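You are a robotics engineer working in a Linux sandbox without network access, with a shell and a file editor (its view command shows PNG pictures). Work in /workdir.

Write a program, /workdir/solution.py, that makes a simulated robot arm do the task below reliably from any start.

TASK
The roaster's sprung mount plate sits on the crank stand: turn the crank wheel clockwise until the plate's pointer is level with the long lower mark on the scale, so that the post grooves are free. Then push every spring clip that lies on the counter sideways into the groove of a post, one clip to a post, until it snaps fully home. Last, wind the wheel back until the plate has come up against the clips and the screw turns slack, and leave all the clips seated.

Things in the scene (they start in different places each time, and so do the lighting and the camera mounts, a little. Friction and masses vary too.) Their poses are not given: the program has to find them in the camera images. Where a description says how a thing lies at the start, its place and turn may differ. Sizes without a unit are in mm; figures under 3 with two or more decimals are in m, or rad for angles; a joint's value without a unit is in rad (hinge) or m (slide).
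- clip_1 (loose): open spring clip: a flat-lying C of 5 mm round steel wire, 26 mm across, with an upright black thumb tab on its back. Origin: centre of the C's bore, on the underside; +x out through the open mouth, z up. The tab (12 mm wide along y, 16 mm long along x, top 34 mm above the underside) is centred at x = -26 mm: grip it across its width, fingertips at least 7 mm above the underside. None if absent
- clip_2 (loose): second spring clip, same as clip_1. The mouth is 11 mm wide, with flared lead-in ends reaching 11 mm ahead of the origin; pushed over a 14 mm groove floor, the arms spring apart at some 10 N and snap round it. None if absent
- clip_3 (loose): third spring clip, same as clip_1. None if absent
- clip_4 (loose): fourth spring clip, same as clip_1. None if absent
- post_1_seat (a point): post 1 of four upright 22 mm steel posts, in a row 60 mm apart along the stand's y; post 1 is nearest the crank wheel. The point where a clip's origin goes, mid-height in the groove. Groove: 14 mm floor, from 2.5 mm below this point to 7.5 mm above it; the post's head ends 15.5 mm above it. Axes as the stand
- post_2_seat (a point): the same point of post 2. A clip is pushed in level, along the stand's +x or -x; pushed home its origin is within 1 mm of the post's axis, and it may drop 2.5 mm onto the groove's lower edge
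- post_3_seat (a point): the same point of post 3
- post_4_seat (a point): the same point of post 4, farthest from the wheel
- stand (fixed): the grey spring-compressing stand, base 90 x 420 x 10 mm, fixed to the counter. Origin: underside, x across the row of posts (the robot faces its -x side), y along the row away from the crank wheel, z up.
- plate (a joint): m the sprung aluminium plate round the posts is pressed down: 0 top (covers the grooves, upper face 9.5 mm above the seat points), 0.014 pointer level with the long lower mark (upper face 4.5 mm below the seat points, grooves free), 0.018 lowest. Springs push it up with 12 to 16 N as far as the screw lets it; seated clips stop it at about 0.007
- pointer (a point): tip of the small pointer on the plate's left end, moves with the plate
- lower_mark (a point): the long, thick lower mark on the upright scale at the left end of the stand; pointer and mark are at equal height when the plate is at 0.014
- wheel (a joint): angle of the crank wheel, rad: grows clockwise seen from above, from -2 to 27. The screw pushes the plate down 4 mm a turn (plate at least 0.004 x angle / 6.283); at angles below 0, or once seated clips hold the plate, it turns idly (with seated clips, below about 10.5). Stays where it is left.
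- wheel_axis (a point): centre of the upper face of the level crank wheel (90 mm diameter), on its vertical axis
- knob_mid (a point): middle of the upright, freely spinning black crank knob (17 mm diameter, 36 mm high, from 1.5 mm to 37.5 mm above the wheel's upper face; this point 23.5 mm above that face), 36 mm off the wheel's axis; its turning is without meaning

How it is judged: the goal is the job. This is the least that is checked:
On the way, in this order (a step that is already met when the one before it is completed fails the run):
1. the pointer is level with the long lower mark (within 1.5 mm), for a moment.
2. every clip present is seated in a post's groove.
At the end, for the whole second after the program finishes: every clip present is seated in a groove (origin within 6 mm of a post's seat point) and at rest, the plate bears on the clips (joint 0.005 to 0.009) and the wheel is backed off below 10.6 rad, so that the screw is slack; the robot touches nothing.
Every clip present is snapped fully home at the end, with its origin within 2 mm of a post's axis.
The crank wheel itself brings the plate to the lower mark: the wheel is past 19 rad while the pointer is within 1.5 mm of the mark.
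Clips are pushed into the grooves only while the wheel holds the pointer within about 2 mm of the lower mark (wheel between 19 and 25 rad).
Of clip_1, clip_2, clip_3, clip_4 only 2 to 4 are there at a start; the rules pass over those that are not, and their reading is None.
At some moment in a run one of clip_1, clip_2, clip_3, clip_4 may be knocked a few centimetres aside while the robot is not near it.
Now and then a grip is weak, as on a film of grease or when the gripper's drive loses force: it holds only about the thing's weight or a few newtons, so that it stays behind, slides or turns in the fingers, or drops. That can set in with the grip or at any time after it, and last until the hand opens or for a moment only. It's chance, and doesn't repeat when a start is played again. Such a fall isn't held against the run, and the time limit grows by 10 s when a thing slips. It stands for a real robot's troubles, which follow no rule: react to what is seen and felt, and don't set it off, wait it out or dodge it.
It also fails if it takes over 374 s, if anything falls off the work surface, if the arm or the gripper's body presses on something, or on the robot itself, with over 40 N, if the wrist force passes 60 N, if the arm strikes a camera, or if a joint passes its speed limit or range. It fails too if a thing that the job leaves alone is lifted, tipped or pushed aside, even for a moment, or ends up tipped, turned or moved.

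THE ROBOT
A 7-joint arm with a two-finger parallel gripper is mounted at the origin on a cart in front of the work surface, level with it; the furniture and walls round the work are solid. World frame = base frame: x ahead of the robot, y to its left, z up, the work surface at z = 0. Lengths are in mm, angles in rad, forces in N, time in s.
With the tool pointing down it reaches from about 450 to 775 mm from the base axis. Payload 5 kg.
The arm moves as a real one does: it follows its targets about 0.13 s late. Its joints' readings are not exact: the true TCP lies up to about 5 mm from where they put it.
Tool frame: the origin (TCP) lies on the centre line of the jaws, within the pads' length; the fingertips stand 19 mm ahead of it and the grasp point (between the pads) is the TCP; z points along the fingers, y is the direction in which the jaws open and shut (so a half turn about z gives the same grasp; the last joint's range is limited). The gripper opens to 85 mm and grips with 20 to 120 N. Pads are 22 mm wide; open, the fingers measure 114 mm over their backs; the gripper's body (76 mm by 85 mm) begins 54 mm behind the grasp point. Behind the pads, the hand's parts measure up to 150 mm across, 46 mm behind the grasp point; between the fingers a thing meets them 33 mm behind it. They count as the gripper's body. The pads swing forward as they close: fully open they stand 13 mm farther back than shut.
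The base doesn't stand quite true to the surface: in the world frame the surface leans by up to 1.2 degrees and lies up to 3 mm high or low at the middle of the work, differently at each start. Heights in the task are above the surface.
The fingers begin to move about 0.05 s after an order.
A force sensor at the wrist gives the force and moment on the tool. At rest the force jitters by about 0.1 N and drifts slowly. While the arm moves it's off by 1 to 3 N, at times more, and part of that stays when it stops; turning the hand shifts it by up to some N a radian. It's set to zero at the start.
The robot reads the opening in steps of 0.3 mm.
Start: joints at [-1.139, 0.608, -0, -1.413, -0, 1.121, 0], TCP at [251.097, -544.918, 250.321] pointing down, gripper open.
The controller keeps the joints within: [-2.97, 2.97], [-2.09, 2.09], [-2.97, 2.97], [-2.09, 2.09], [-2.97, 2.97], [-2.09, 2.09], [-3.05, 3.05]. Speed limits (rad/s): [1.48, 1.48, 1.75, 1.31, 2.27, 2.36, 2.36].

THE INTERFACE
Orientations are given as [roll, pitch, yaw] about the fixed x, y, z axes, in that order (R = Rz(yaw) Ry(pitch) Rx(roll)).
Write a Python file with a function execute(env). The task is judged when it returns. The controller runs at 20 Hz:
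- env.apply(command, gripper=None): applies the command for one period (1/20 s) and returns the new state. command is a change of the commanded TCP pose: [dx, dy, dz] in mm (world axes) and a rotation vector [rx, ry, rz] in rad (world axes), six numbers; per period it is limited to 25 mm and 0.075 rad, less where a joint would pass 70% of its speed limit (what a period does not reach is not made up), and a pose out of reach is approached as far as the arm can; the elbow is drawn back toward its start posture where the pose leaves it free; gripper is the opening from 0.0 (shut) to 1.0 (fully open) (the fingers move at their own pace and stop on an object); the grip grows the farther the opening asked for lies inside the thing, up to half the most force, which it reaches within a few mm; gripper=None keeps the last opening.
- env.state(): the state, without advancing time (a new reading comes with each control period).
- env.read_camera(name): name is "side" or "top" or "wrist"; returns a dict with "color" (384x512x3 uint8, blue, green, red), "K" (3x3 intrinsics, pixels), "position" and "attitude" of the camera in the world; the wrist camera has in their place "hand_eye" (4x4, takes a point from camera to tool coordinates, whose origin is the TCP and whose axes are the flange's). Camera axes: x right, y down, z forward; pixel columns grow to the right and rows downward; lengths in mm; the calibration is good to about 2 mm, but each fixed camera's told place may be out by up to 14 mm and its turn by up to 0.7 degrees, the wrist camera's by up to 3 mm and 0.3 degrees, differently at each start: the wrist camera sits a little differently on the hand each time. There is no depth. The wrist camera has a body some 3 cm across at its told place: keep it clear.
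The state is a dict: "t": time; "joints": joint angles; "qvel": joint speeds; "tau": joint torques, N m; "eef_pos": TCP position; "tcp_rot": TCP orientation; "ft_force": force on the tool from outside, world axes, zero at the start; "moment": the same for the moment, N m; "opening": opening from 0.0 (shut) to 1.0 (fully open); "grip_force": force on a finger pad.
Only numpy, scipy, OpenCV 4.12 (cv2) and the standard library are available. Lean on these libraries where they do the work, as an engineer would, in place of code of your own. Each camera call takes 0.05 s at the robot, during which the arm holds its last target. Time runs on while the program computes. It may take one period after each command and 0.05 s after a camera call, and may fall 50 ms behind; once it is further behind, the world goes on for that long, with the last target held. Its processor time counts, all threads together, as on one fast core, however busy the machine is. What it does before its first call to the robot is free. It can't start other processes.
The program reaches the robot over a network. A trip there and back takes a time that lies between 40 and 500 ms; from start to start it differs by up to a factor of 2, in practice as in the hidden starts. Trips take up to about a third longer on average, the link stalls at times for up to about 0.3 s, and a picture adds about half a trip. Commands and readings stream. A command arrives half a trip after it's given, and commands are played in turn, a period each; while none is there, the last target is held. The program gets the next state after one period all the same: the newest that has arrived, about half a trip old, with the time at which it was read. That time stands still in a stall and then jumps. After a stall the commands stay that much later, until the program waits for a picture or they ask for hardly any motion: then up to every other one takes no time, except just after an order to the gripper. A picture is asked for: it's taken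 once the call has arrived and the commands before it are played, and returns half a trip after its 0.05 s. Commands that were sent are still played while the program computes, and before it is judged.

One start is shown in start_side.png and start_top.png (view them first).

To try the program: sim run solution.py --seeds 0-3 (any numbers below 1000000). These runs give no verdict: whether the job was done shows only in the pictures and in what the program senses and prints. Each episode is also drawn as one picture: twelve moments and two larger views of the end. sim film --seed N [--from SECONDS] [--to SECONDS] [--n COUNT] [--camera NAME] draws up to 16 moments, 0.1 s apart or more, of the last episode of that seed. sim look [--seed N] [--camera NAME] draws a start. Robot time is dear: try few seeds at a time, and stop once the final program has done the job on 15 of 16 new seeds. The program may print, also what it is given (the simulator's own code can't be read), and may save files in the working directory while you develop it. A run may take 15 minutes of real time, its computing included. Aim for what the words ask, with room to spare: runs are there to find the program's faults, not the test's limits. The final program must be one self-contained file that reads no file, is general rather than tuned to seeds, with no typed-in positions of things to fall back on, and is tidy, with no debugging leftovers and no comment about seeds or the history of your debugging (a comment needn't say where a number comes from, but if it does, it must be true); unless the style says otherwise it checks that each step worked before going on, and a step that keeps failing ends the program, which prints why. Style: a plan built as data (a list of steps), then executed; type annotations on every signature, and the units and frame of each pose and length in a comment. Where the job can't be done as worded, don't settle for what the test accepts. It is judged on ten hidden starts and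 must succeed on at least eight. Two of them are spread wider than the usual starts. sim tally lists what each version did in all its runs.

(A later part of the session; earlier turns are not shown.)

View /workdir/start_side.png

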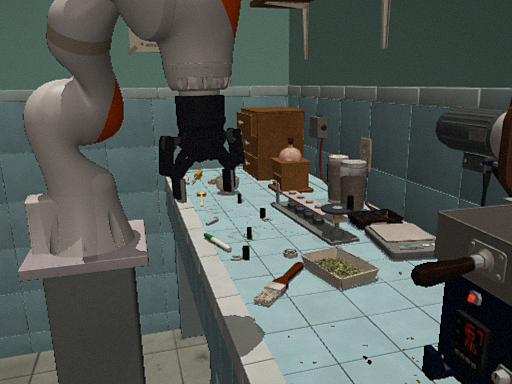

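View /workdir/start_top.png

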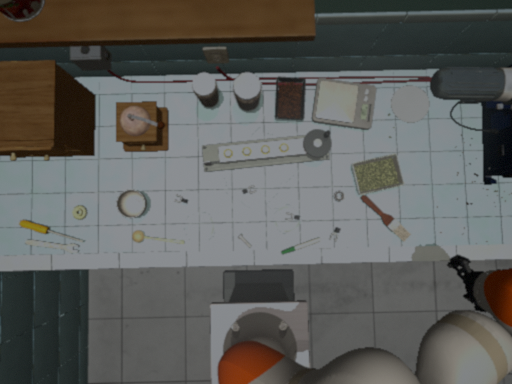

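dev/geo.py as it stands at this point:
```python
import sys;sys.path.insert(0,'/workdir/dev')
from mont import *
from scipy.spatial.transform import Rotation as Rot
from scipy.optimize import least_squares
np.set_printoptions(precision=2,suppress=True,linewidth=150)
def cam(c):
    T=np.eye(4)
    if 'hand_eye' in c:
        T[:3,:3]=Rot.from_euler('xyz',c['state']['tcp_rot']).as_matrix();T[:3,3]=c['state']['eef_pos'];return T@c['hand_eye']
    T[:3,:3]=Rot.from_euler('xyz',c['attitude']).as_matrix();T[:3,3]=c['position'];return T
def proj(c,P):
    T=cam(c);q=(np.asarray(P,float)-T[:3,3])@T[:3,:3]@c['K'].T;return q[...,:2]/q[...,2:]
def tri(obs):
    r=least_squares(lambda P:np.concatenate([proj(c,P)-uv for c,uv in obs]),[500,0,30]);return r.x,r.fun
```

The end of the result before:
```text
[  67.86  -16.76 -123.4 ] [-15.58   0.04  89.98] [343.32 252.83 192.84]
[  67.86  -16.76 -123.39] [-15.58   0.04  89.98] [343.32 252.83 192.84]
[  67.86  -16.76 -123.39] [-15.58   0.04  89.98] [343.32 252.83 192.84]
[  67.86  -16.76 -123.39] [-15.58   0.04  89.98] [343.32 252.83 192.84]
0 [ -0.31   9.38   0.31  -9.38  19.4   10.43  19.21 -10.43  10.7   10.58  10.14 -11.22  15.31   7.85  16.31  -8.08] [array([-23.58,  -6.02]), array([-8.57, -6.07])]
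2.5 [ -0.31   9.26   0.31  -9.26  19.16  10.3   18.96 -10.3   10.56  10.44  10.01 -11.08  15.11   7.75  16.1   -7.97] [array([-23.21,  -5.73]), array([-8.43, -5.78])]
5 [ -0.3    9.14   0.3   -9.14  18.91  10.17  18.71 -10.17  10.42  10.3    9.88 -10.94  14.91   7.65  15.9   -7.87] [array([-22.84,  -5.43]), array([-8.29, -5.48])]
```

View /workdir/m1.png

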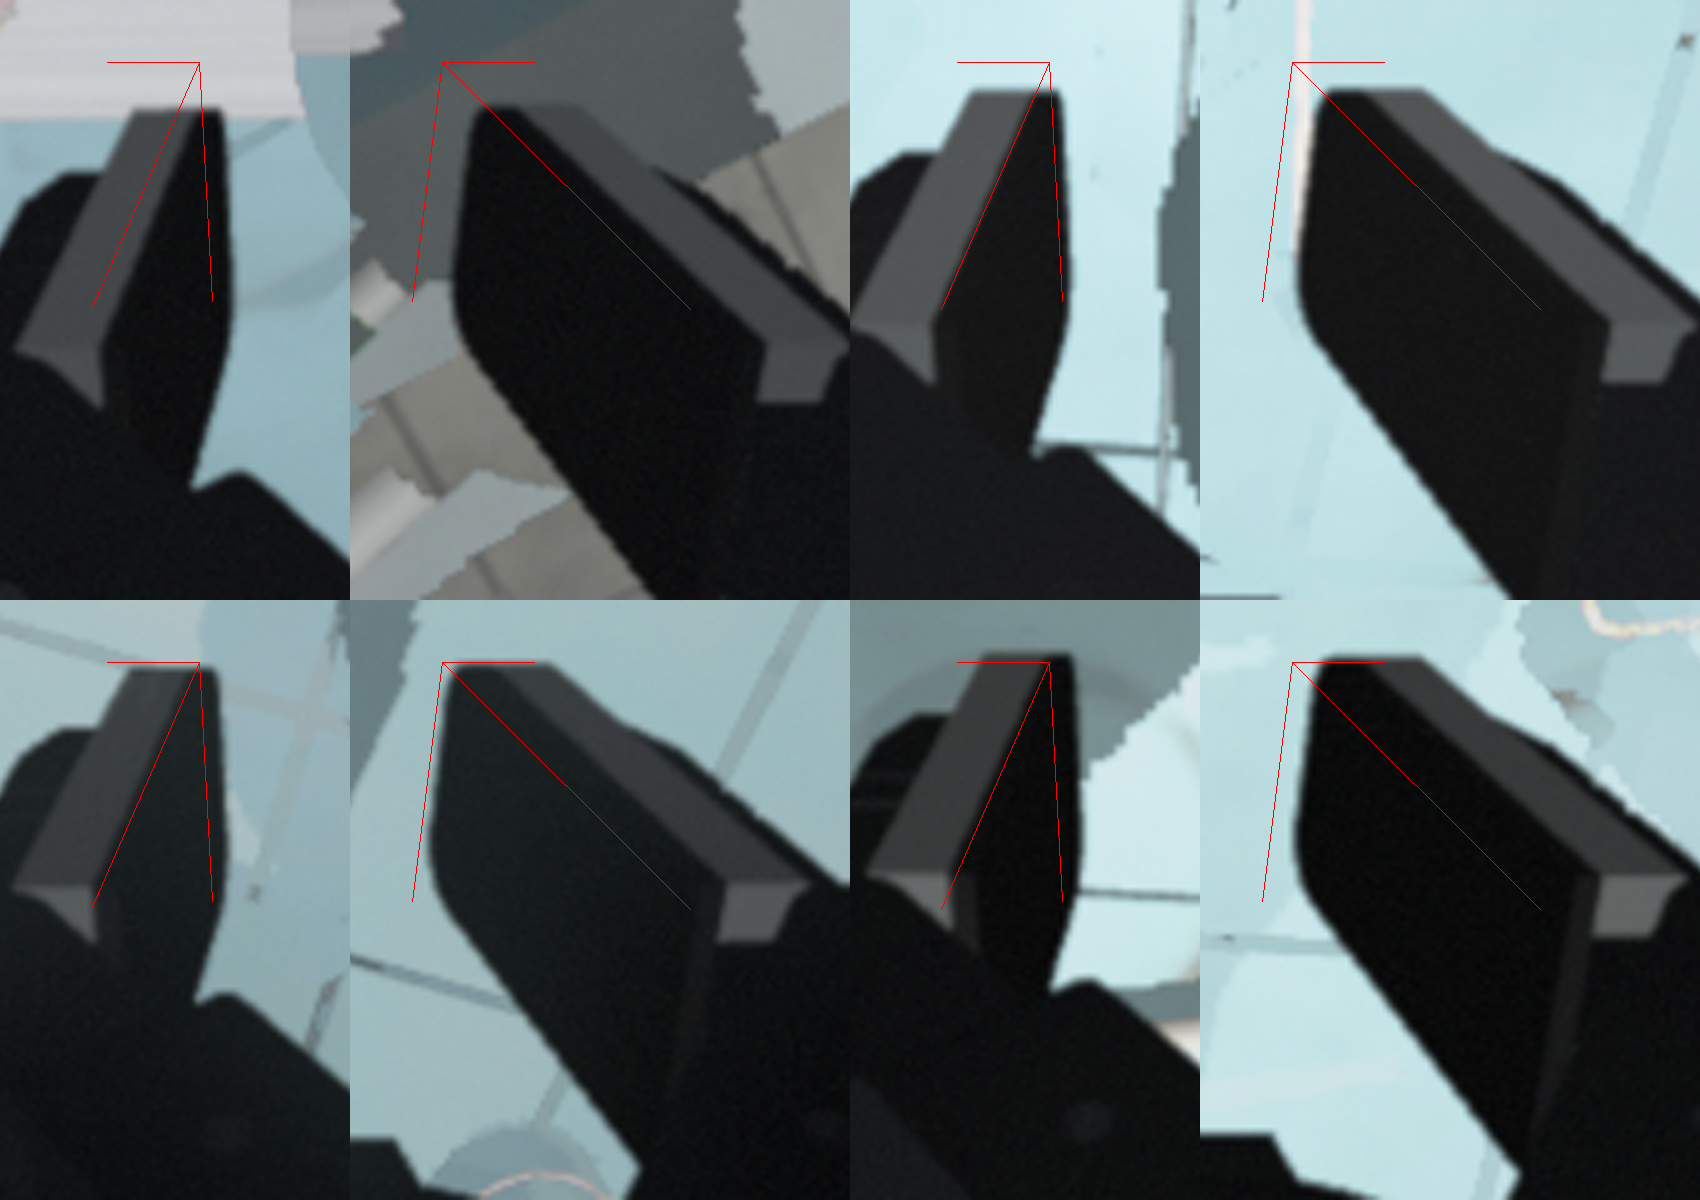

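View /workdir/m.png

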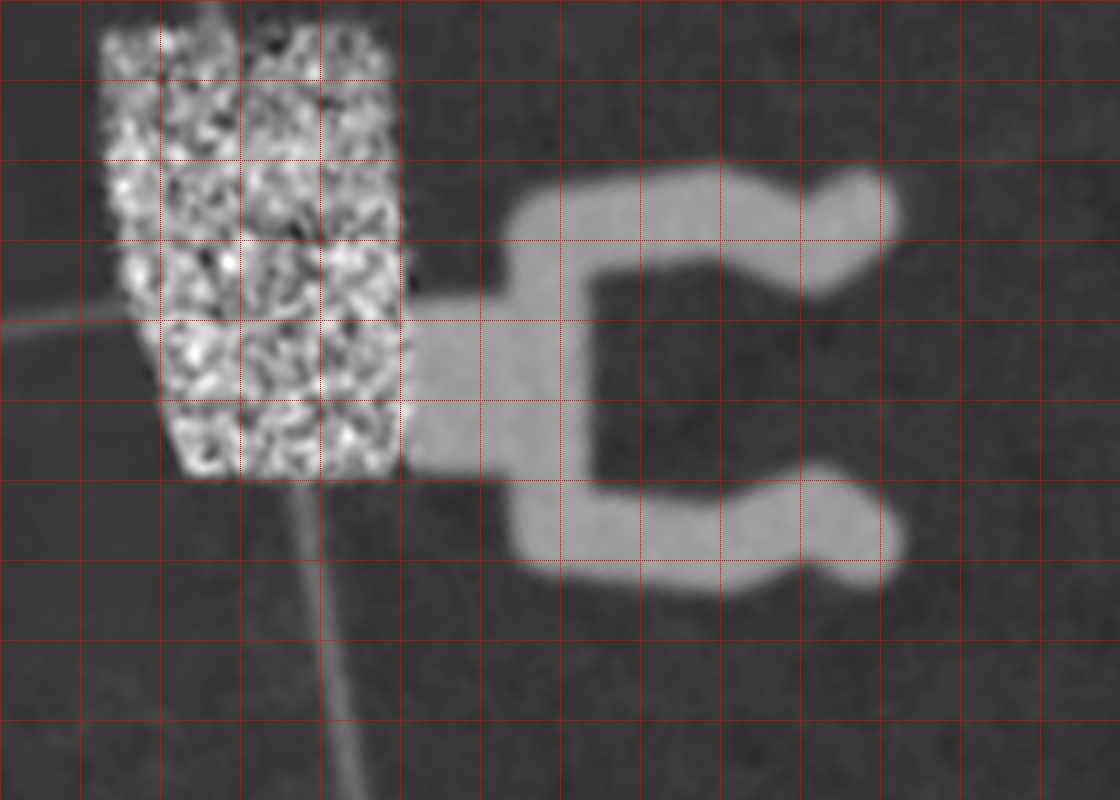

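```bash
cd /workdir; cat > dev/p1.py <<'E'
"""Wind the sprung plate down, snap the spring clips onto the posts, wind the plate back.

Units: mm, rad, N, s; pixels where said. A Pose is a 4x4 matrix that takes points from a
body's frame to the world (robot base) frame, unless its comment names other frames.

Frames of the things:
  stand: origin on the axis of post 1 at seat height, x across the row, y along it, z up
  clip:  origin at the centre of the bore on the underside, x out of the mouth, z up
  tool:  origin at the TCP, z along the fingers, y along the jaws, x toward the camera
"""
from __future__ import annotations

from dataclasses import dataclass, field, replace
from functools import cached_property, partial
from typing import Any, Callable, Iterable, Sequence

import cv2
import numpy as np
from scipy.ndimage import map_coordinates
from scipy.optimize import least_squares
from scipy.spatial.transform import Rotation

Array = np.ndarray
Pose = np.ndarray
X, Y, Z = np.eye(3)

# Stand (mm, stand frame).
POST_Y = (0.0, 60.0, 120.0, 180.0)
POST_RADIUS = 11.0
HEAD_Z = 15.5                 # top of a post
RING_RADIUS = 14.0            # brass ring on the plate round each post
PLATE_TOP_Z = 9.5             # upper face of the plate at zero travel
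MARK_TRAVEL = 14.0            # plate travel with the pointer level with the long mark
SEAT_HEIGHT = 54.0            # seats above the counter, roughly
WHEEL = np.array([0.0, -105.0, 35.0])   # centre of the wheel's upper face
HUB_RADIUS, HUB_RISE = 13.5, 2.0        # pale boss on that face
KNOB_ARM, KNOB_RADIUS = 36.0, 8.5
KNOB_SPAN = (1.5, 37.5)       # above the wheel's face
LEAD = 4.0 / (2 * np.pi)      # plate travel per wheel angle, mm/rad
SCALE_X = -25.0               # plane of the scale's face and of the pointer's front edge
POINTER_Y = (213.0, 232.0)    # stretch of the pointer between plate and scale
MARK_Y = (240.0, 251.0)       # stretch of the long mark that no short mark reaches
MARK_Z = -8.5

# Clip (mm, clip frame).
WIRE_RADIUS = 2.5
WIRE = np.array([[-9.4, 0.0], [-9.4, 9.5], [1.0, 10.5], [7.1, 8.0], [10.4, 10.5]])  # one arm
TAB_LOW, TAB_HIGH = np.array([-34.0, -6.0, 0.0]), np.array([-18.0, 6.0, 34.0])
TAB_X = -26.0

# Gripper (mm, tool frame).
STROKE = 85.0
PAD_HALF_WIDTH = 11.0
TIP_SHUT, TIP_OPEN = 19.0, 6.0          # fingertips ahead of the TCP


class StepFailed(Exception):
    """A step did not do what it should; the message says why."""


# ---------------------------------------------------------------------------- geometry

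def make_pose(position: Sequence[float], angles: Sequence[float] = (0.0, 0.0, 0.0)) -> Pose:
    """Pose from a position (mm) and roll, pitch, yaw (rad)."""
    pose = np.eye(4)
    pose[:3, :3] = Rotation.from_euler("xyz", angles).as_matrix()
    pose[:3, 3] = position
    return pose


def carry(pose: Pose, points: Array | Sequence[float]) -> Array:
    """Points (mm) taken from the pose's body frame to its parent frame."""
    return np.asarray(points, float) @ pose[:3, :3].T + pose[:3, 3]


def local(pose: Pose, points: Array | Sequence[float]) -> Array:
    """Points (mm) taken from the pose's parent frame to its body frame."""
    return (np.asarray(points, float) - pose[:3, 3]) @ pose[:3, :3]


def yaw_of(pose: Pose) -> float:
    return float(np.arctan2(pose[1, 0], pose[0, 0]))


def heading(angle: float | Array) -> Array:
    """Level unit vector(s) at an angle (rad) from x."""
    return np.stack([np.cos(angle), np.sin(angle), np.zeros_like(angle)], axis=-1)


def bearing(point: Array) -> float:
    """Angle (rad) of a point about the z axis of its frame."""
    return float(np.arctan2(point[1], point[0]))


def wrap(angle: float) -> float:
    return (angle + np.pi) % (2 * np.pi) - np.pi


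def unit(vectors: Array) -> Array:
    return vectors / np.maximum(np.linalg.norm(vectors, axis=-1, keepdims=True), 1e-9)


def level_distance(a: Array, b: Array) -> float:
    """Distance (mm) between two points, seen from above."""
    return float(np.linalg.norm(a[:2] - b[:2]))


# ---------------------------------------------------------------------------- pictures

@dataclass
class View:
    """One picture, and maps of it in which the thing sought is about 1 above its surroundings."""
    image: Array    # BGR
    K: Array        # pixels
    pose: Pose      # camera to world

    @cached_property
    def grey(self) -> Array:
        return cv2.GaussianBlur(self.image.mean(axis=2, dtype=np.float32), (0, 0), 0.6)

    @cached_property
    def warm(self) -> Array:
        """Red against blue: shadows cancel; steel is warmer than the counter, brass far warmer."""
        blue, _, red = cv2.split(cv2.GaussianBlur(self.image.astype(np.float32), (0, 0), 0.7))
        return 10 * (red - blue) / (red + blue + 10)

    @cached_property
    def black(self) -> Array:
        """Nearness to the black of the gripper, which fills the bottom of a wrist picture."""
        floor = np.median(self.grey[-12:, 60:-60])
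        return np.clip((floor + 40 - self.grey) / 40, 0, 1.5)

    @cached_property
    def pale(self) -> Array:
        return 2 * np.log(self.grey + 5)

    def project(self, points: Array) -> Array:
        """Pixels of world points (mm)."""
        rays = local(self.pose, points) @ self.K.T
        return rays[..., :2] / rays[..., 2:]

    def sample(self, layer: Array, points: Array) -> Array:
        """A map's values at world points (mm)."""
        return read_pixels(layer, self.project(points))


def read_pixels(layer: Array, pixels: Array) -> Array:
    return map_coordinates(layer, [pixels[..., 1], pixels[..., 0]], order=1, mode="nearest")


def level_grid(centre: Array, half_x: float, half_y: float, step: float) -> Array:
    """World points (mm) of a level grid: rows along x, columns along y."""
    x, y = np.meshgrid(np.arange(-half_x, half_x + step / 2, step),
                       np.arange(-half_y, half_y + step / 2, step), indexing="ij")
    return centre + np.dstack([x, y, np.zeros_like(x)])


def shifted(grid_map: Array, offset: Array) -> Array:
    """The map whose value at a cell is the given map's at that cell plus an offset (cells)."""
    shift = np.array([[1, 0, -offset[1]], [0, 1, -offset[0]]])
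    return cv2.warpAffine(grid_map, shift, grid_map.shape[::-1])


def annulus_mean(grid_map: Array, inner: float, outer: float, step: float) -> Array:
    """Mean of a grid map between two radii (mm) round each cell."""
    cells = int(outer / step) + 1
    radius = step * np.hypot(*np.mgrid[-cells:cells + 1, -cells:cells + 1])
    kernel = ((radius >= inner) & (radius < outer)).astype(np.float32)
    return cv2.filter2D(grid_map, -1, kernel / kernel.sum())


# ---------------------------------------------------------------------------- outline fitting

@dataclass
class Edge:
    """Samples along a thing's outline (mm, its own frame), and the map they show in."""
    points: Array
    along: Array
    outward: Array
    layer: str

    def only(self, keep: Array) -> Edge:
        return Edge(self.points[keep], self.along[keep], self.outward[keep], self.layer)


Shape = Callable[[Array], list[Edge]]   # camera position (mm, thing's frame) -> visible outline


def line_edge(start: Array, end: Array, outward: Array, layer: str) -> Edge:
    count = max(2, int(np.linalg.norm(end - start)))
    return Edge(np.linspace(start, end, count), np.tile(unit(end - start), (count, 1)),
                np.tile(outward, (count, 1)), layer)


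def circle_edge(centre: Array, radius: float, layer: str) -> Edge:
    outward = heading(np.linspace(0, 2 * np.pi, 56, endpoint=False))
    return Edge(centre + radius * outward, np.cross(Z, outward), outward, layer)


def pad_shape(eye: Array) -> list[Edge]:
    """Tip and rear edges of the open jaws' black inner faces (tool frame)."""
    edges = []
    for y in (-STROKE / 2, STROKE / 2):
        tip = np.array([0.0, y, TIP_OPEN])
        rear = tip - PAD_HALF_WIDTH * X
        edges += [line_edge(tip - 7 * X, tip + 8 * X, Z, "black"),
                  line_edge(rear - 5 * Z, rear - 22 * Z, -X, "black")]
    return edges


def ring_shape(posts: Sequence[float], plate_z: float, eye: Array) -> list[Edge]:
    """Outer edges of the brass rings at these y, where no post hides them (stand frame)."""
    edges = []
    for y in posts:
        ring = circle_edge(np.array([0.0, y, plate_z]), RING_RADIUS, "warm")
        sight = (eye - ring.points) / (eye[2] - plate_z)
        path = ring.points + np.linspace(0, HEAD_Z - plate_z, 6)[:, None, None] * sight
        clearance = np.hypot(path[..., 0], path[..., 1] - y).min(axis=0)
        edges.append(ring.only(clearance > POST_RADIUS + 1.5))
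    return edges


def hub_shape(eye: Array) -> list[Edge]:
    """Rim of the wheel's boss (origin at the centre of the wheel's face)."""
    return [circle_edge(HUB_RISE * Z, HUB_RADIUS, "pale")]


def wire_shape(eye: Array) -> list[Edge]:
    """Both flanks of the clip's wire, where the tab does not hide them (clip frame)."""
    edges = []
    for side in (1, -1):
        joints = np.column_stack([WIRE * [1, side], np.full(len(WIRE), WIRE_RADIUS)])
        for start, end in zip(joints, joints[1:]):
            along = unit(end - start)
            flank = unit(np.cross(along, eye - start))
            for outward in (flank, -flank):
                edges.append(line_edge(start + WIRE_RADIUS * outward, end + WIRE_RADIUS * outward,
                                       outward, "warm"))
        for angle in np.linspace(-1.2, 1.2, 4):
            outward = np.cos(angle) * along + np.sin(angle) * flank
            tip, tangent = end + WIRE_RADIUS * outward, 0.3 * np.cross(outward, unit(eye - end))
            edges.append(line_edge(tip - tangent, tip + tangent, outward, "warm"))
    wire = Edge(*(np.vstack([getattr(edge, name) for edge in edges])
                  for name in ("points", "along", "outward")), "warm")
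    path = wire.points + np.linspace(0, 36, 10)[:, None, None] * unit(eye - wire.points)
    hidden = np.all((path > TAB_LOW - 1.5) & (path < TAB_HIGH + 1.5), axis=2).any(axis=0)
    x, y = wire.points[:, 0], np.abs(wire.points[:, 1])
    joined = (x < -6) & (y > 6) & (y < 10) & (x > -10) | (x < -10) & (y < 6.5)
    return [wire.only(~hidden & ~joined)]


def tab_shape(eye: Array) -> list[Edge]:
    """Silhouette of the clip's black tab (clip frame)."""
    centre, half = (TAB_LOW + TAB_HIGH) / 2, (TAB_HIGH - TAB_LOW) / 2
    edges = []
    for along, first, second in ((X, Y, Z), (Y, Z, X), (Z, X, Y)):
        for a in (first, -first):
            for b in (second, -second):
                middle = centre + (a + b) * half
                if (a @ (eye - middle) > 0) != (b @ (eye - middle) > 0):
                    reach = along * (half - 1.5)
                    edges.append(line_edge(middle - reach, middle + reach, a + b, "black"))
    return edges


def clip_shape(eye: Array) -> list[Edge]:
    return wire_shape(eye) + tab_shape(eye)


def match_edge(view: View, edge: Edge, pose: Pose, reach: float) -> tuple[Array, Array, Array]:
    """Search across an edge, up to `reach` pixels either way, for the drop in its map.

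    Returns per sample the pixel found, the outward pixel normal, and whether there was a drop.
    """
    pixels = view.project(carry(pose, edge.points))
    normals = unit(view.project(carry(pose, edge.points + 0.1 * edge.along)) - pixels)[:, ::-1] * [1, -1]
    outward = view.project(carry(pose, edge.points + 0.1 * edge.outward)) - pixels
    normals *= np.sign(np.sum(normals * outward, axis=1, keepdims=True))
    offsets = np.arange(-reach - 1, reach + 1.01, 0.25)
    profile = read_pixels(getattr(view, edge.layer), pixels[:, None] + offsets[:, None] * normals[:, None])
    drop = profile[:, :-8] - profile[:, 8:]
    best = drop.argmax(axis=1)
    near = np.abs(np.arange(drop.shape[1]) - best[:, None]) <= 4
    weight = near * np.maximum(drop - 0.7 * drop.max(axis=1, keepdims=True), 0) + 1e-9
    found = pixels + (weight @ offsets[4:-4] / weight.sum(axis=1))[:, None] * normals
    inside = np.all((pixels > 3) & (pixels < np.array(view.image.shape[1::-1]) - 4), axis=1)
    return found, normals, np.where(inside, drop.max(axis=1) > 0.15, np.nan)


def fit_pose(views: Sequence[View], shape: Shape, pose: Pose, leeway: Sequence[float],
             reaches: Sequence[float] = (6, 4, 2, 2)) -> tuple[Pose, float]:
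    """Move a shape from a first guess onto its edges in the views.

    `leeway` is how far the guess may be out: x, y, z (mm) and roll, pitch, yaw (rad) in the
    thing's own frame, 0 for a value that is known. `reaches` are the rounds' search widths
    (pixels). Returns the pose and the share of the outline that lies within a pixel of an edge.
    """
    spread = np.asarray(leeway, float)

    def moved(change: Array) -> Pose:
        return pose @ make_pose((change * spread)[:3], (change * spread)[3:])

    def misfit(change: Array) -> Array:
        guess = moved(change)
        return np.concatenate([np.sum((view.project(carry(guess, points)) - found) * normals, axis=1)
                               for view, points, found, normals in matches] + [0.5 * change])

    change, share = np.zeros(6), 0.0
    for reach in reaches:
        matches, expected, guess = [], 0, moved(change)
        for view in views:
            parts = []
            for edge in shape(local(guess, view.pose[:3, 3])):
                found, normals, seen = match_edge(view, edge, guess, reach)
                parts.append(np.hstack([edge.points, found, normals])[seen == 1])
                expected += np.isfinite(seen).sum()
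            matches.append((view, *np.split(np.vstack(parts), [3, 5], axis=1)))
        result = least_squares(misfit, change, loss="cauchy", f_scale=reach / 4, max_nfev=15)
        change = result.x
        share = float(np.sum(np.abs(result.fun[:-6]) < 1) / max(expected, 20))
    return moved(change), share


# ---------------------------------------------------------------------------- finding things

def search_stand(view: View, centre: Array, half_x: float, half_y: float) -> Pose:
    """Rough stand pose: the best row of four brass rings in line with a pale-hubbed wheel."""
    step = 2.0
    grid = level_grid(np.array([*centre[:2], SEAT_HEIGHT + PLATE_TOP_Z]), half_x, half_y, step)
    warm = np.clip(view.sample(view.warm, grid), -0.5, 2.5)
    ring = annulus_mean(warm, 10, 15, step) - np.maximum(annulus_mean(warm, 0, 7, step),
                                                         annulus_mean(warm, 18, 24, step))
    pale = view.sample(view.pale, grid + (WHEEL[2] - PLATE_TOP_Z) * Z)
    wheel = np.clip(annulus_mean(pale, 0, 10, step) - annulus_mean(pale, 18, 40, step), 0, 1)
    best_score, best = 2.0, None
    for yaw in np.radians(np.arange(-90.0, 90.0, 1.5)):
        row = heading(yaw + np.pi / 2) / step
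        score = sum(shifted(ring, y * row) for y in POST_Y) + 1.5 * shifted(wheel, WHEEL[1] * row)
        cell = np.unravel_index(score.argmax(), score.shape)
        if score[cell] > best_score:
            best_score, best = score[cell], make_pose(grid[cell] - PLATE_TOP_Z * Z, (0, 0, yaw))
    if best is None:
        raise StepFailed("the stand is not to be seen")
    return best


def on_stand(stand: Pose, point: Array, margin: float) -> bool:
    """Whether a world point lies over the stand's base, widened by a margin (mm)."""
    x, y, _ = local(stand, point)
    return bool(abs(x) < 45 + margin and -150 - margin < y < 270 + margin)


def search_tabs(view: View, stand: Pose) -> list[Array]:
    """World points (mm) of small, lone, dark spots within reach in a top picture: possible tabs."""
    step = 2.0
    grid = level_grid(np.array([580.0, 0.0, 20.0]), 260, 560, step)
    grey = view.sample(view.grey, grid)
    shade = grey / np.maximum(cv2.medianBlur(grey.astype(np.uint8), 31), 1)
    lone = annulus_mean((shade > 0.75).astype(np.float32), 18, 30, step)
    darkest = (shade == cv2.erode(shade, np.ones((15, 15)))) & (shade < 0.6) & (lone > 0.6)
    return [point for point in grid[darkest]
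            if 400 < np.hypot(*point[:2]) < 790 and not on_stand(stand, point, 8)]


def search_clips(view: View, centre: Array, half: float) -> list[Pose]:
    """Rough poses of upright clips within `half` mm of a world point at the clips' underside."""
    grid = level_grid(centre, half + 30, half + 30, 1.0)
    black = view.sample(view.black, grid + TAB_HIGH[2] * Z)
    tab = annulus_mean(np.minimum(black, 0.5) * 2, 0, 5, 1.0)
    warm = view.sample(view.warm, grid + WIRE_RADIUS * Z)
    warm = np.clip(warm - np.median(warm), -0.3, 1.0)
    outline = np.vstack([WIRE[::-1] * [1, -1], WIRE])
    scores, yaws = [], np.radians(np.arange(0.0, 360.0, 7.5))
    for yaw in yaws:
        cells = 20 + outline @ make_pose(np.zeros(3), (0, 0, yaw))[:2, :2].T
        wire, wide = (cv2.polylines(np.zeros((41, 41), np.float32), [np.int32(16 * cells[:, ::-1])],
                                    False, 1.0, width, shift=4) for width in (3, 11))
        border = wide - cv2.dilate(wire, np.ones((3, 3)))
        contrast = cv2.filter2D(warm, -1, wire / wire.sum() - border / border.sum())
        scores.append(contrast * shifted(tab, TAB_X * heading(yaw)))
    score, which = np.max(scores, axis=0), np.argmax(scores, axis=0)
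    peaks = (score == cv2.dilate(score, np.ones((25, 25)))) & (score > 0.15)
    order = np.argsort(-score[peaks])[:5]
    return [make_pose(point, (0, 0, yaws[index]))
            for point, index in zip(grid[peaks][order], which[peaks][order])]


def search_knob(view: View, wheel: Pose) -> float:
    """Direction (rad, world) from the wheel's axis to the knob, by its dark silhouette."""
    rim = KNOB_RADIUS * heading(np.linspace(0, 2 * np.pi, 24, endpoint=False))
    corners = np.vstack([rim + height * Z for height in KNOB_SPAN])
    angles, scores = np.radians(np.arange(0.0, 360.0, 1.0)), []
    for angle in angles:
        pixels = view.project(wheel[:3, 3] + KNOB_ARM * heading(angle) + corners)
        hull = cv2.convexHull(pixels.astype(np.float32))[:, 0]
        outward = 2 * unit(hull - hull.mean(axis=0))
        rise = read_pixels(view.pale, hull + outward) - read_pixels(view.pale, hull - outward)
        scores.append(np.minimum(rise, 0.6).mean() + 0.2 * np.minimum(rise, 3).mean()
                      + read_pixels(view.black, hull - outward).mean())
    if max(scores) < 0.8:
        raise StepFailed("the crank knob is not to be seen")
    return float(angles[np.argmax(scores)])


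def read_scale(view: View, stand: Pose) -> float:
    """Plate travel (mm), from the height of the pointer over the long mark."""
    step = 0.1

    def lower_edge(span: tuple[float, float], low: float, high: float) -> float:
        """Height (mm, stand frame) of the lower edge of the darkest level line in a strip."""
        z, y = np.meshgrid(np.arange(low, high, step), np.arange(*span, 0.5), indexing="ij")
        strip = carry(stand, np.dstack([np.full_like(y, SCALE_X), y, z]))
        rows = np.median(view.sample(view.grey, strip), axis=1)
        lag = int(2.5 / step)
        line = lag + int(np.argmax(np.log(rows[:-lag] + 5) - 2 * np.log(rows[lag:] + 5)))
        if rows[line] > 0.8 * rows[line - lag]:
            raise StepFailed("the pointer or the mark is not to be seen")
        rise = np.arange(line, line - lag - 1, -1)
        half_way = (rows[line] + rows[line - lag]) / 2
        return low + step * float(np.interp(half_way, np.maximum.accumulate(rows[rise]), rise))

    mark = lower_edge(MARK_Y, MARK_Z - 12, MARK_Z + 10)
    pointer = lower_edge(POINTER_Y, mark - 7, mark + MARK_TRAVEL + 4)
    return MARK_TRAVEL - (pointer - mark)
E
cat > dev/t1.py <<'E'
from geo import *
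from p1 import *
import time
def draw(im,v,shape,pose,f=2):
    for e in shape(local(pose,v.pose[:3,3])):
        for p in v.project(carry(pose,e.points)): cv2.circle(im,np.int32((p+.5)*f),0,(0,0,255),-1)
if __name__=='__main__':
  ims=[]
  for f,sv,wv,scv,cv in (('e1',(4,5,6),3,(10,),(11,12,2,3)),('e2_714',(2,3),1,(4,5),(3,4,5)),('e2_666',(2,3),1,(5,),(4,5,6,7)),('e2_630',(2,3),1,(4,5),(1,6,7))):
    sh=pickle.load(open(f'data/{f}.pkl','rb'))[0]
    top=View(sh[0]['color'],sh[0]['K'],cam(sh[0]));t=time.time()
    s0=search_stand(top,np.array([580,0,0]),300,560);print(f,s0[:3,3],yaw_of(s0),np.array(search_tabs(top,s0)),time.time()-t)
    c=sh[2];v=View(np.max([sh[i]['color'] for i in (*sv,wv)],0),c['K'],c['hand_eye'])
    P,q=fit_pose([v],pad_shape,np.eye(4),(3,3,3,0,0,0),(14,8,4,2,2));print('pads',P[:3,3],q)
    for s in sh:
        if 'hand_eye' in s: s['hand_eye']=np.linalg.inv(P)@s['hand_eye']
    V=[View(s['color'],s['K'],cam(s)) for s in sh]
    s1=search_stand(V[sv[0]],s0[:3,3],220,260);t=time.time()
    s2,q=fit_pose([V[i] for i in sv],partial(ring_shape,POST_Y,9.5),s1,(5,5,8,.02,0,.03),(8,5,3,2));print('stand',s1[:3,3],s2[:3,3],Rot.from_matrix(s2[:3,:3]).as_euler('xyz',degrees=True),q,time.time()-t)
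    w,q=fit_pose([V[wv],V[sv[0]]],hub_shape,s2@make_pose(WHEEL),(3,3,5,0,0,0));print('wheel',local(s2,w[:3,3]),q)
    print('knob',wrap(search_knob(V[wv],w)-yaw_of(s2)),[read_scale(V[i],s2) for i in scv])
    for i in cv:
        v=V[i];t=time.time();im=cv2.resize(v.image,None,fx=2,fy=2)
        for c in search_clips(v,sh[i]['state']['eef_pos']*[1,1,0]+[0,0,s2[2,3]-54],160):
            p,q=fit_pose([v],clip_shape,c,(3,3,4,0,0,.1),(4,3,2,2));print(i,'clip',c[:3,3],p[:3,3],round(yaw_of(p),3),round(q,2));draw(im,v,clip_shape,p)
        ims.append(im)
  mont(ims,3,.6)
E
python3 dev/t1.py
```

View /workdir/m.png

```text
e1 [488. -98.  54.] -0.5759586531581288 [[ 418. -432.   20.]
 [ 422.  278.   20.]
 [ 428.   82.   20.]
 [ 456. -382.   20.]
 [ 462.  360.   20.]
 [ 468.  444.   20.]
 [ 482. -350.   20.]
 [ 518.  442.   20.]
 [ 524.  370.   20.]
 [ 570. -190.   20.]
 [ 672.  296.   20.]
 [ 688.  358.   20.]
 [ 694.  316.   20.]
 [ 728. -296.   20.]
 [ 736. -262.   20.]
 [ 738. -240.   20.]
 [ 746. -206.   20.]
 [ 762. -158.   20.]
 [ 772.  -76.   20.]] 0.24523138999938965
pads [-0.11  2.07 -2.78] 0.953125
stand [484. -96.  54.] [484.81 -96.35  50.44] [  1.     0.   -31.48] 0.9769585253456221 0.036229848861694336
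wheel [   0.08 -105.74   37.03] 0.9910714285714286
knob -0.9515121620317597 [-0.7329724101103636]
11 clip [424.01  58.44  -3.56] [417.53  57.21 -24.15] -1.39 0.89
11 clip [321.01  62.44  -3.56] [322.33  63.23  -1.53] 1.166 0.1
11 clip [362.01 -64.56  -3.56] [363.15 -63.99  -1.13] -1.745 0.18
11 clip [314.01  90.44  -3.56] [317.02  91.87  -3.38] 0.248 0.21
11 clip [276.01 -51.56  -3.56] [276.23 -50.65  -3.87] -0.696 0.15
12 clip [422.99  58.5   -3.56] [419.67  57.11 -11.15] -1.381 0.89
12 clip [368.99  54.5   -3.56] [367.71  55.17  -3.6 ] 1.49 0.14
12 clip [410.99  81.5   -3.56] [410.62  80.55  -6.35] -1.398 0.19
12 clip [366.99  40.5   -3.56] [375.98  44.22  13.64] -1.851 0.12
12 clip [395.99 -24.5   -3.56] [404.07 -16.09  11.6 ] -2.392 0.24
2 clip [ 561.61 -165.14   -3.56] [ 560.73 -169.16  -21.59] 1.848 0.96
2 clip [423.61  60.86  -3.56] [411.29  71.55 -31.09] -1.363 0.71
2 clip [412.61  79.86  -3.56] [436.17  59.55  47.79] -2.361 0.22
2 clip [ 326.61 -168.14   -3.56] [ 284.11 -180.53  -65.03] -1.494 0.29
2 clip [460.61  92.86  -3.56] [447.   117.01 -53.17] -2.231 0.29
3 clip [ 562.76 -163.35   -3.56] [ 564.94 -160.31  -20.31] 1.868 0.69
3 clip [ 475.76 -365.35   -3.56] [ 460.93 -408.18  -94.24] -2.246 0.4
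3 clip [308.76 -76.35  -3.56] [310.22 -77.84  -2.65] 2.961 0.16
3 clip [ 448.76 -395.35   -3.56] [ 430.78 -435.29  -79.63] -2.16 0.28
3 clip [307.76 -94.35  -3.56] [312.14 -97.39   2.92] -1.556 0.18
e2_714 [ 608. -106.   54.] 0.07853981633974483 [[ 388. -106.   20.]
 [ 390. -126.   20.]
 [ 416. -446.   20.]
 [ 454. -394.   20.]
 [ 460.  432.   20.]
 [ 472.  346.   20.]
 [ 480. -364.   20.]
 [ 484.  -54.   20.]
 [ 490.  122.   20.]
 [ 666.  284.   20.]
 [ 678.  338.   20.]
 [ 678.  376.   20.]
 [ 682.  304.   20.]
 [ 726. -306.   20.]
 [ 726.  306.   20.]
 [ 730. -286.   20.]
 [ 734. -262.   20.]
 [ 738. -238.   20.]
 [ 748. -206.   20.]
 [ 760. -170.   20.]
 [ 764.  -86.   20.]] 0.2700221538543701
pads [ 1.71  1.21 -3.85] 0.9375
stand [606. -92.  54.] [607.78 -91.7   48.38] [0.46 0.   5.03] 0.9454022988505747 0.030445098876953125
wheel [  -0.53 -105.73   36.52] 0.8860759493670886
knob 1.238722010472081 [-0.8444568432397617, -0.38682577540445706]
3 clip [485.09 -15.49  -5.62] [475.45 -21.36 -24.43] 1.584 0.79
3 clip [467.09 152.51  -5.62] [456.02 158.91 -27.87] 2.589 0.68
3 clip [ 385.09 -128.49   -5.62] [ 383.28 -132.31   -8.38] 1.027 0.28
3 clip [476.09 -34.49  -5.62] [473.33 -35.77  -6.84] -2.955 0.22
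3 clip [ 382.09 -150.49   -5.62] [ 422.81 -116.53   37.61] -2.64 0.28
4 clip [474.58 150.99  -5.62] [477.92 152.74 -21.26] 2.608 0.84
4 clip [489.58 -17.01  -5.62] [494.1  -24.94 -19.54] 1.61 0.65
4 clip [575.58 220.99  -5.62] [577.   221.8   -9.12] 2.895 0.29
4 clip [508.58 -15.01  -5.62] [520.55 -33.71 -40.51] 0.191 0.12
4 clip [634.58 172.99  -5.62] [631.96 172.37  -6.6 ] -2.864 0.12
5 clip [474.4  151.49  -5.62] [478.19 152.67 -17.65] 2.61 0.69
5 clip [490.4  -16.51  -5.62] [495.16 -24.89 -18.64] 1.612 0.65
5 clip [647.4  173.49  -5.62] [645.1  173.23  -5.11] -2.937 0.14
5 clip [605.4  218.49  -5.62] [604.97 218.39  -5.24] 2.894 0.21
5 clip [500.4  -35.51  -5.62] [498.73 -35.35  -3.36] -0.657 0.17
e2_666 [614.  52.  54.] 0.3141592653589793 [[ 402. -424.   20.]
 [ 426.  262.   20.]
 [ 438.   96.   20.]
 [ 440. -372.   20.]
 [ 458.  366.   20.]
 [ 464. -342.   20.]
 [ 472.  452.   20.]
 [ 518. -468.   20.]
 [ 530. -154.   20.]
 [ 598. -452.   20.]
 [ 652.  296.   20.]
 [ 652.  424.   20.]
 [ 668.  358.   20.]
 [ 670.  406.   20.]
 [ 680.  316.   20.]
 [ 706. -296.   20.]
 [ 710. -274.   20.]
 [ 714.  314.   20.]
 [ 716. -244.   20.]
 [ 722. -218.   20.]
 [ 726. -198.   20.]
 [ 746. -152.   20.]
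 [ 750.  -72.   20.]
 [ 788.    0.   20.]] 0.2819333076477051
pads [ 2.22  1.15 -0.38] 0.890625
stand [624.  50.  54.] [625.27  51.23  52.25] [-0.46  0.   18.41] 0.9198717948717948 0.0281524658203125
wheel [  -0.46 -106.34   32.97] 1.0
knob -0.3212532098147589 [-0.4759543870475582]
4 clip [436.14  73.31  -1.75] [440.85  61.02 -20.04] -2.299 0.78
4 clip [435.14 239.31  -1.75] [438.5  239.52 -16.17] -1.725 0.7
4 clip [453.14  82.31  -1.75] [453.5   79.96  -4.61] -1.216 0.28
4 clip [492.14 373.31  -1.75] [493.03 370.18  -1.42] -2.54 0.26
4 clip [525.14 169.31  -1.75] [532.42 165.85 -19.17] 2.227 0.15
5 clip [437.16  73.29  -1.75] [441.89  62.02 -17.6 ] -2.301 0.82
5 clip [436.16 239.29  -1.75] [439.42 239.62 -14.21] -1.724 0.7
5 clip [453.16  82.29  -1.75] [453.27  81.17  -2.28] -1.199 0.26
5 clip [521.16 379.29  -1.75] [541.17 396.52 -30.9 ] -2.507 0.21
5 clip [610.16 313.29  -1.75] [609.39 313.55  -2.94] -2.826 0.13
6 clip [ 522.25 -144.73   -1.75] [ 518.6  -145.88  -21.18] 2.527 0.79
6 clip [ 473.25 -256.73   -1.75] [ 479.09 -247.6    21.89] 0.327 0.28
6 clip [414.25 -62.73  -1.75] [417.14 -65.16  -2.87] -0.923 0.17
6 clip [ 408.25 -315.73   -1.75] [ 423.22 -300.02   17.63] 1.326 0.26
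6 clip [ 514.25 -333.73   -1.75] [ 519.66 -331.35   -3.5 ] 0.236 0.1
7 clip [ 521.25 -144.74   -1.75] [ 517.39 -145.8   -15.1 ] 2.544 0.84
7 clip [ 483.25 -260.74   -1.75] [ 479.27 -265.39  -10.51] 0.95 0.31
7 clip [470.25 -81.74  -1.75] [481.27 -87.88  15.78] -0.784 0.13
7 clip [376.25  36.26  -1.75] [377.34  33.42  -1.87] -3.076 0.31
7 clip [ 465.25 -271.74   -1.75] [ 471.36 -264.38    5.88] 1.13 0.25
e2_630 [566. -66.  54.] 0.07853981633974483 [[ 412. -426.   20.]
 [ 448. -376.   20.]
 [ 460.  440.   20.]
 [ 464.  -20.   20.]
 [ 464.  364.   20.]
 [ 468. -166.   20.]
 [ 474. -346.   20.]
 [ 478.  450.   20.]
 [ 494.  360.   20.]
 [ 528. -468.   20.]
 [ 606. -456.   20.]
 [ 662.  292.   20.]
 [ 680.  344.   20.]
 [ 680.  392.   20.]
 [ 682.  316.   20.]
 [ 716. -302.   20.]
 [ 724. -266.   20.]
 [ 726. -248.   20.]
 [ 732. -216.   20.]
 [ 740. -194.   20.]
 [ 756. -158.   20.]
 [ 760.  -76.   20.]] 0.22161126136779785
pads [ 3.5   1.81 -1.48] 0.90625
stand [568. -64.  54.] [567.72 -62.39  47.43] [0.79 0.   4.84] 0.801829268292683 0.028701305389404297
wheel [   0.28 -106.1    34.74] 1.0
knob 1.3466695375813815 [-0.616279898099215, -0.03218543346831382]
1 clip [456.48 -42.17  -6.57] [443.4  -32.53 -32.61] -1.872 0.73
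1 clip [ 508.48 -279.17   -6.57] [ 515.74 -270.17   15.69] 0.506 0.18
1 clip [454.48 -22.17  -6.57] [448.43 -19.19 -10.89] 2.855 0.28
1 clip [ 389.48 -136.17   -6.57] [ 390.07 -138.72   -7.4 ] -0.56 0.2
1 clip [ 392.48 -166.17   -6.57] [ 391.44 -166.75   -4.16] 0.653 0.09
6 clip [457.1  -41.77  -6.57] [453.1  -34.55 -25.04] -1.868 0.71
6 clip [ 470.1  -195.77   -6.57] [ 466.01 -199.32  -31.56] -1.592 0.9
6 clip [ 484.1  -358.77   -6.57] [ 481.46 -358.61   -7.7 ] -1.484 0.09
6 clip [ 376.1  -295.77   -6.57] [ 368.45 -302.43  -21.93] -0.105 0.38
6 clip [363.1   21.23  -6.57] [362.69  24.36  -7.42] 1.014 0.08
7 clip [456.09 -41.77  -6.57] [452.13 -35.28 -18.29] -1.868 0.73
7 clip [ 470.09 -194.77   -6.57] [ 464.67 -198.9   -24.03] -1.588 0.87
7 clip [ 393.09 -165.77   -6.57] [ 393.21 -166.53   -6.98] 0.342 0.08
7 clip [ 391.09 -136.77   -6.57] [ 388.79 -136.45   -7.01] -0.574 0.14
7 clip [310.09 -42.77  -6.57] [309.93 -43.04  -6.57] 3.132 0.02
```

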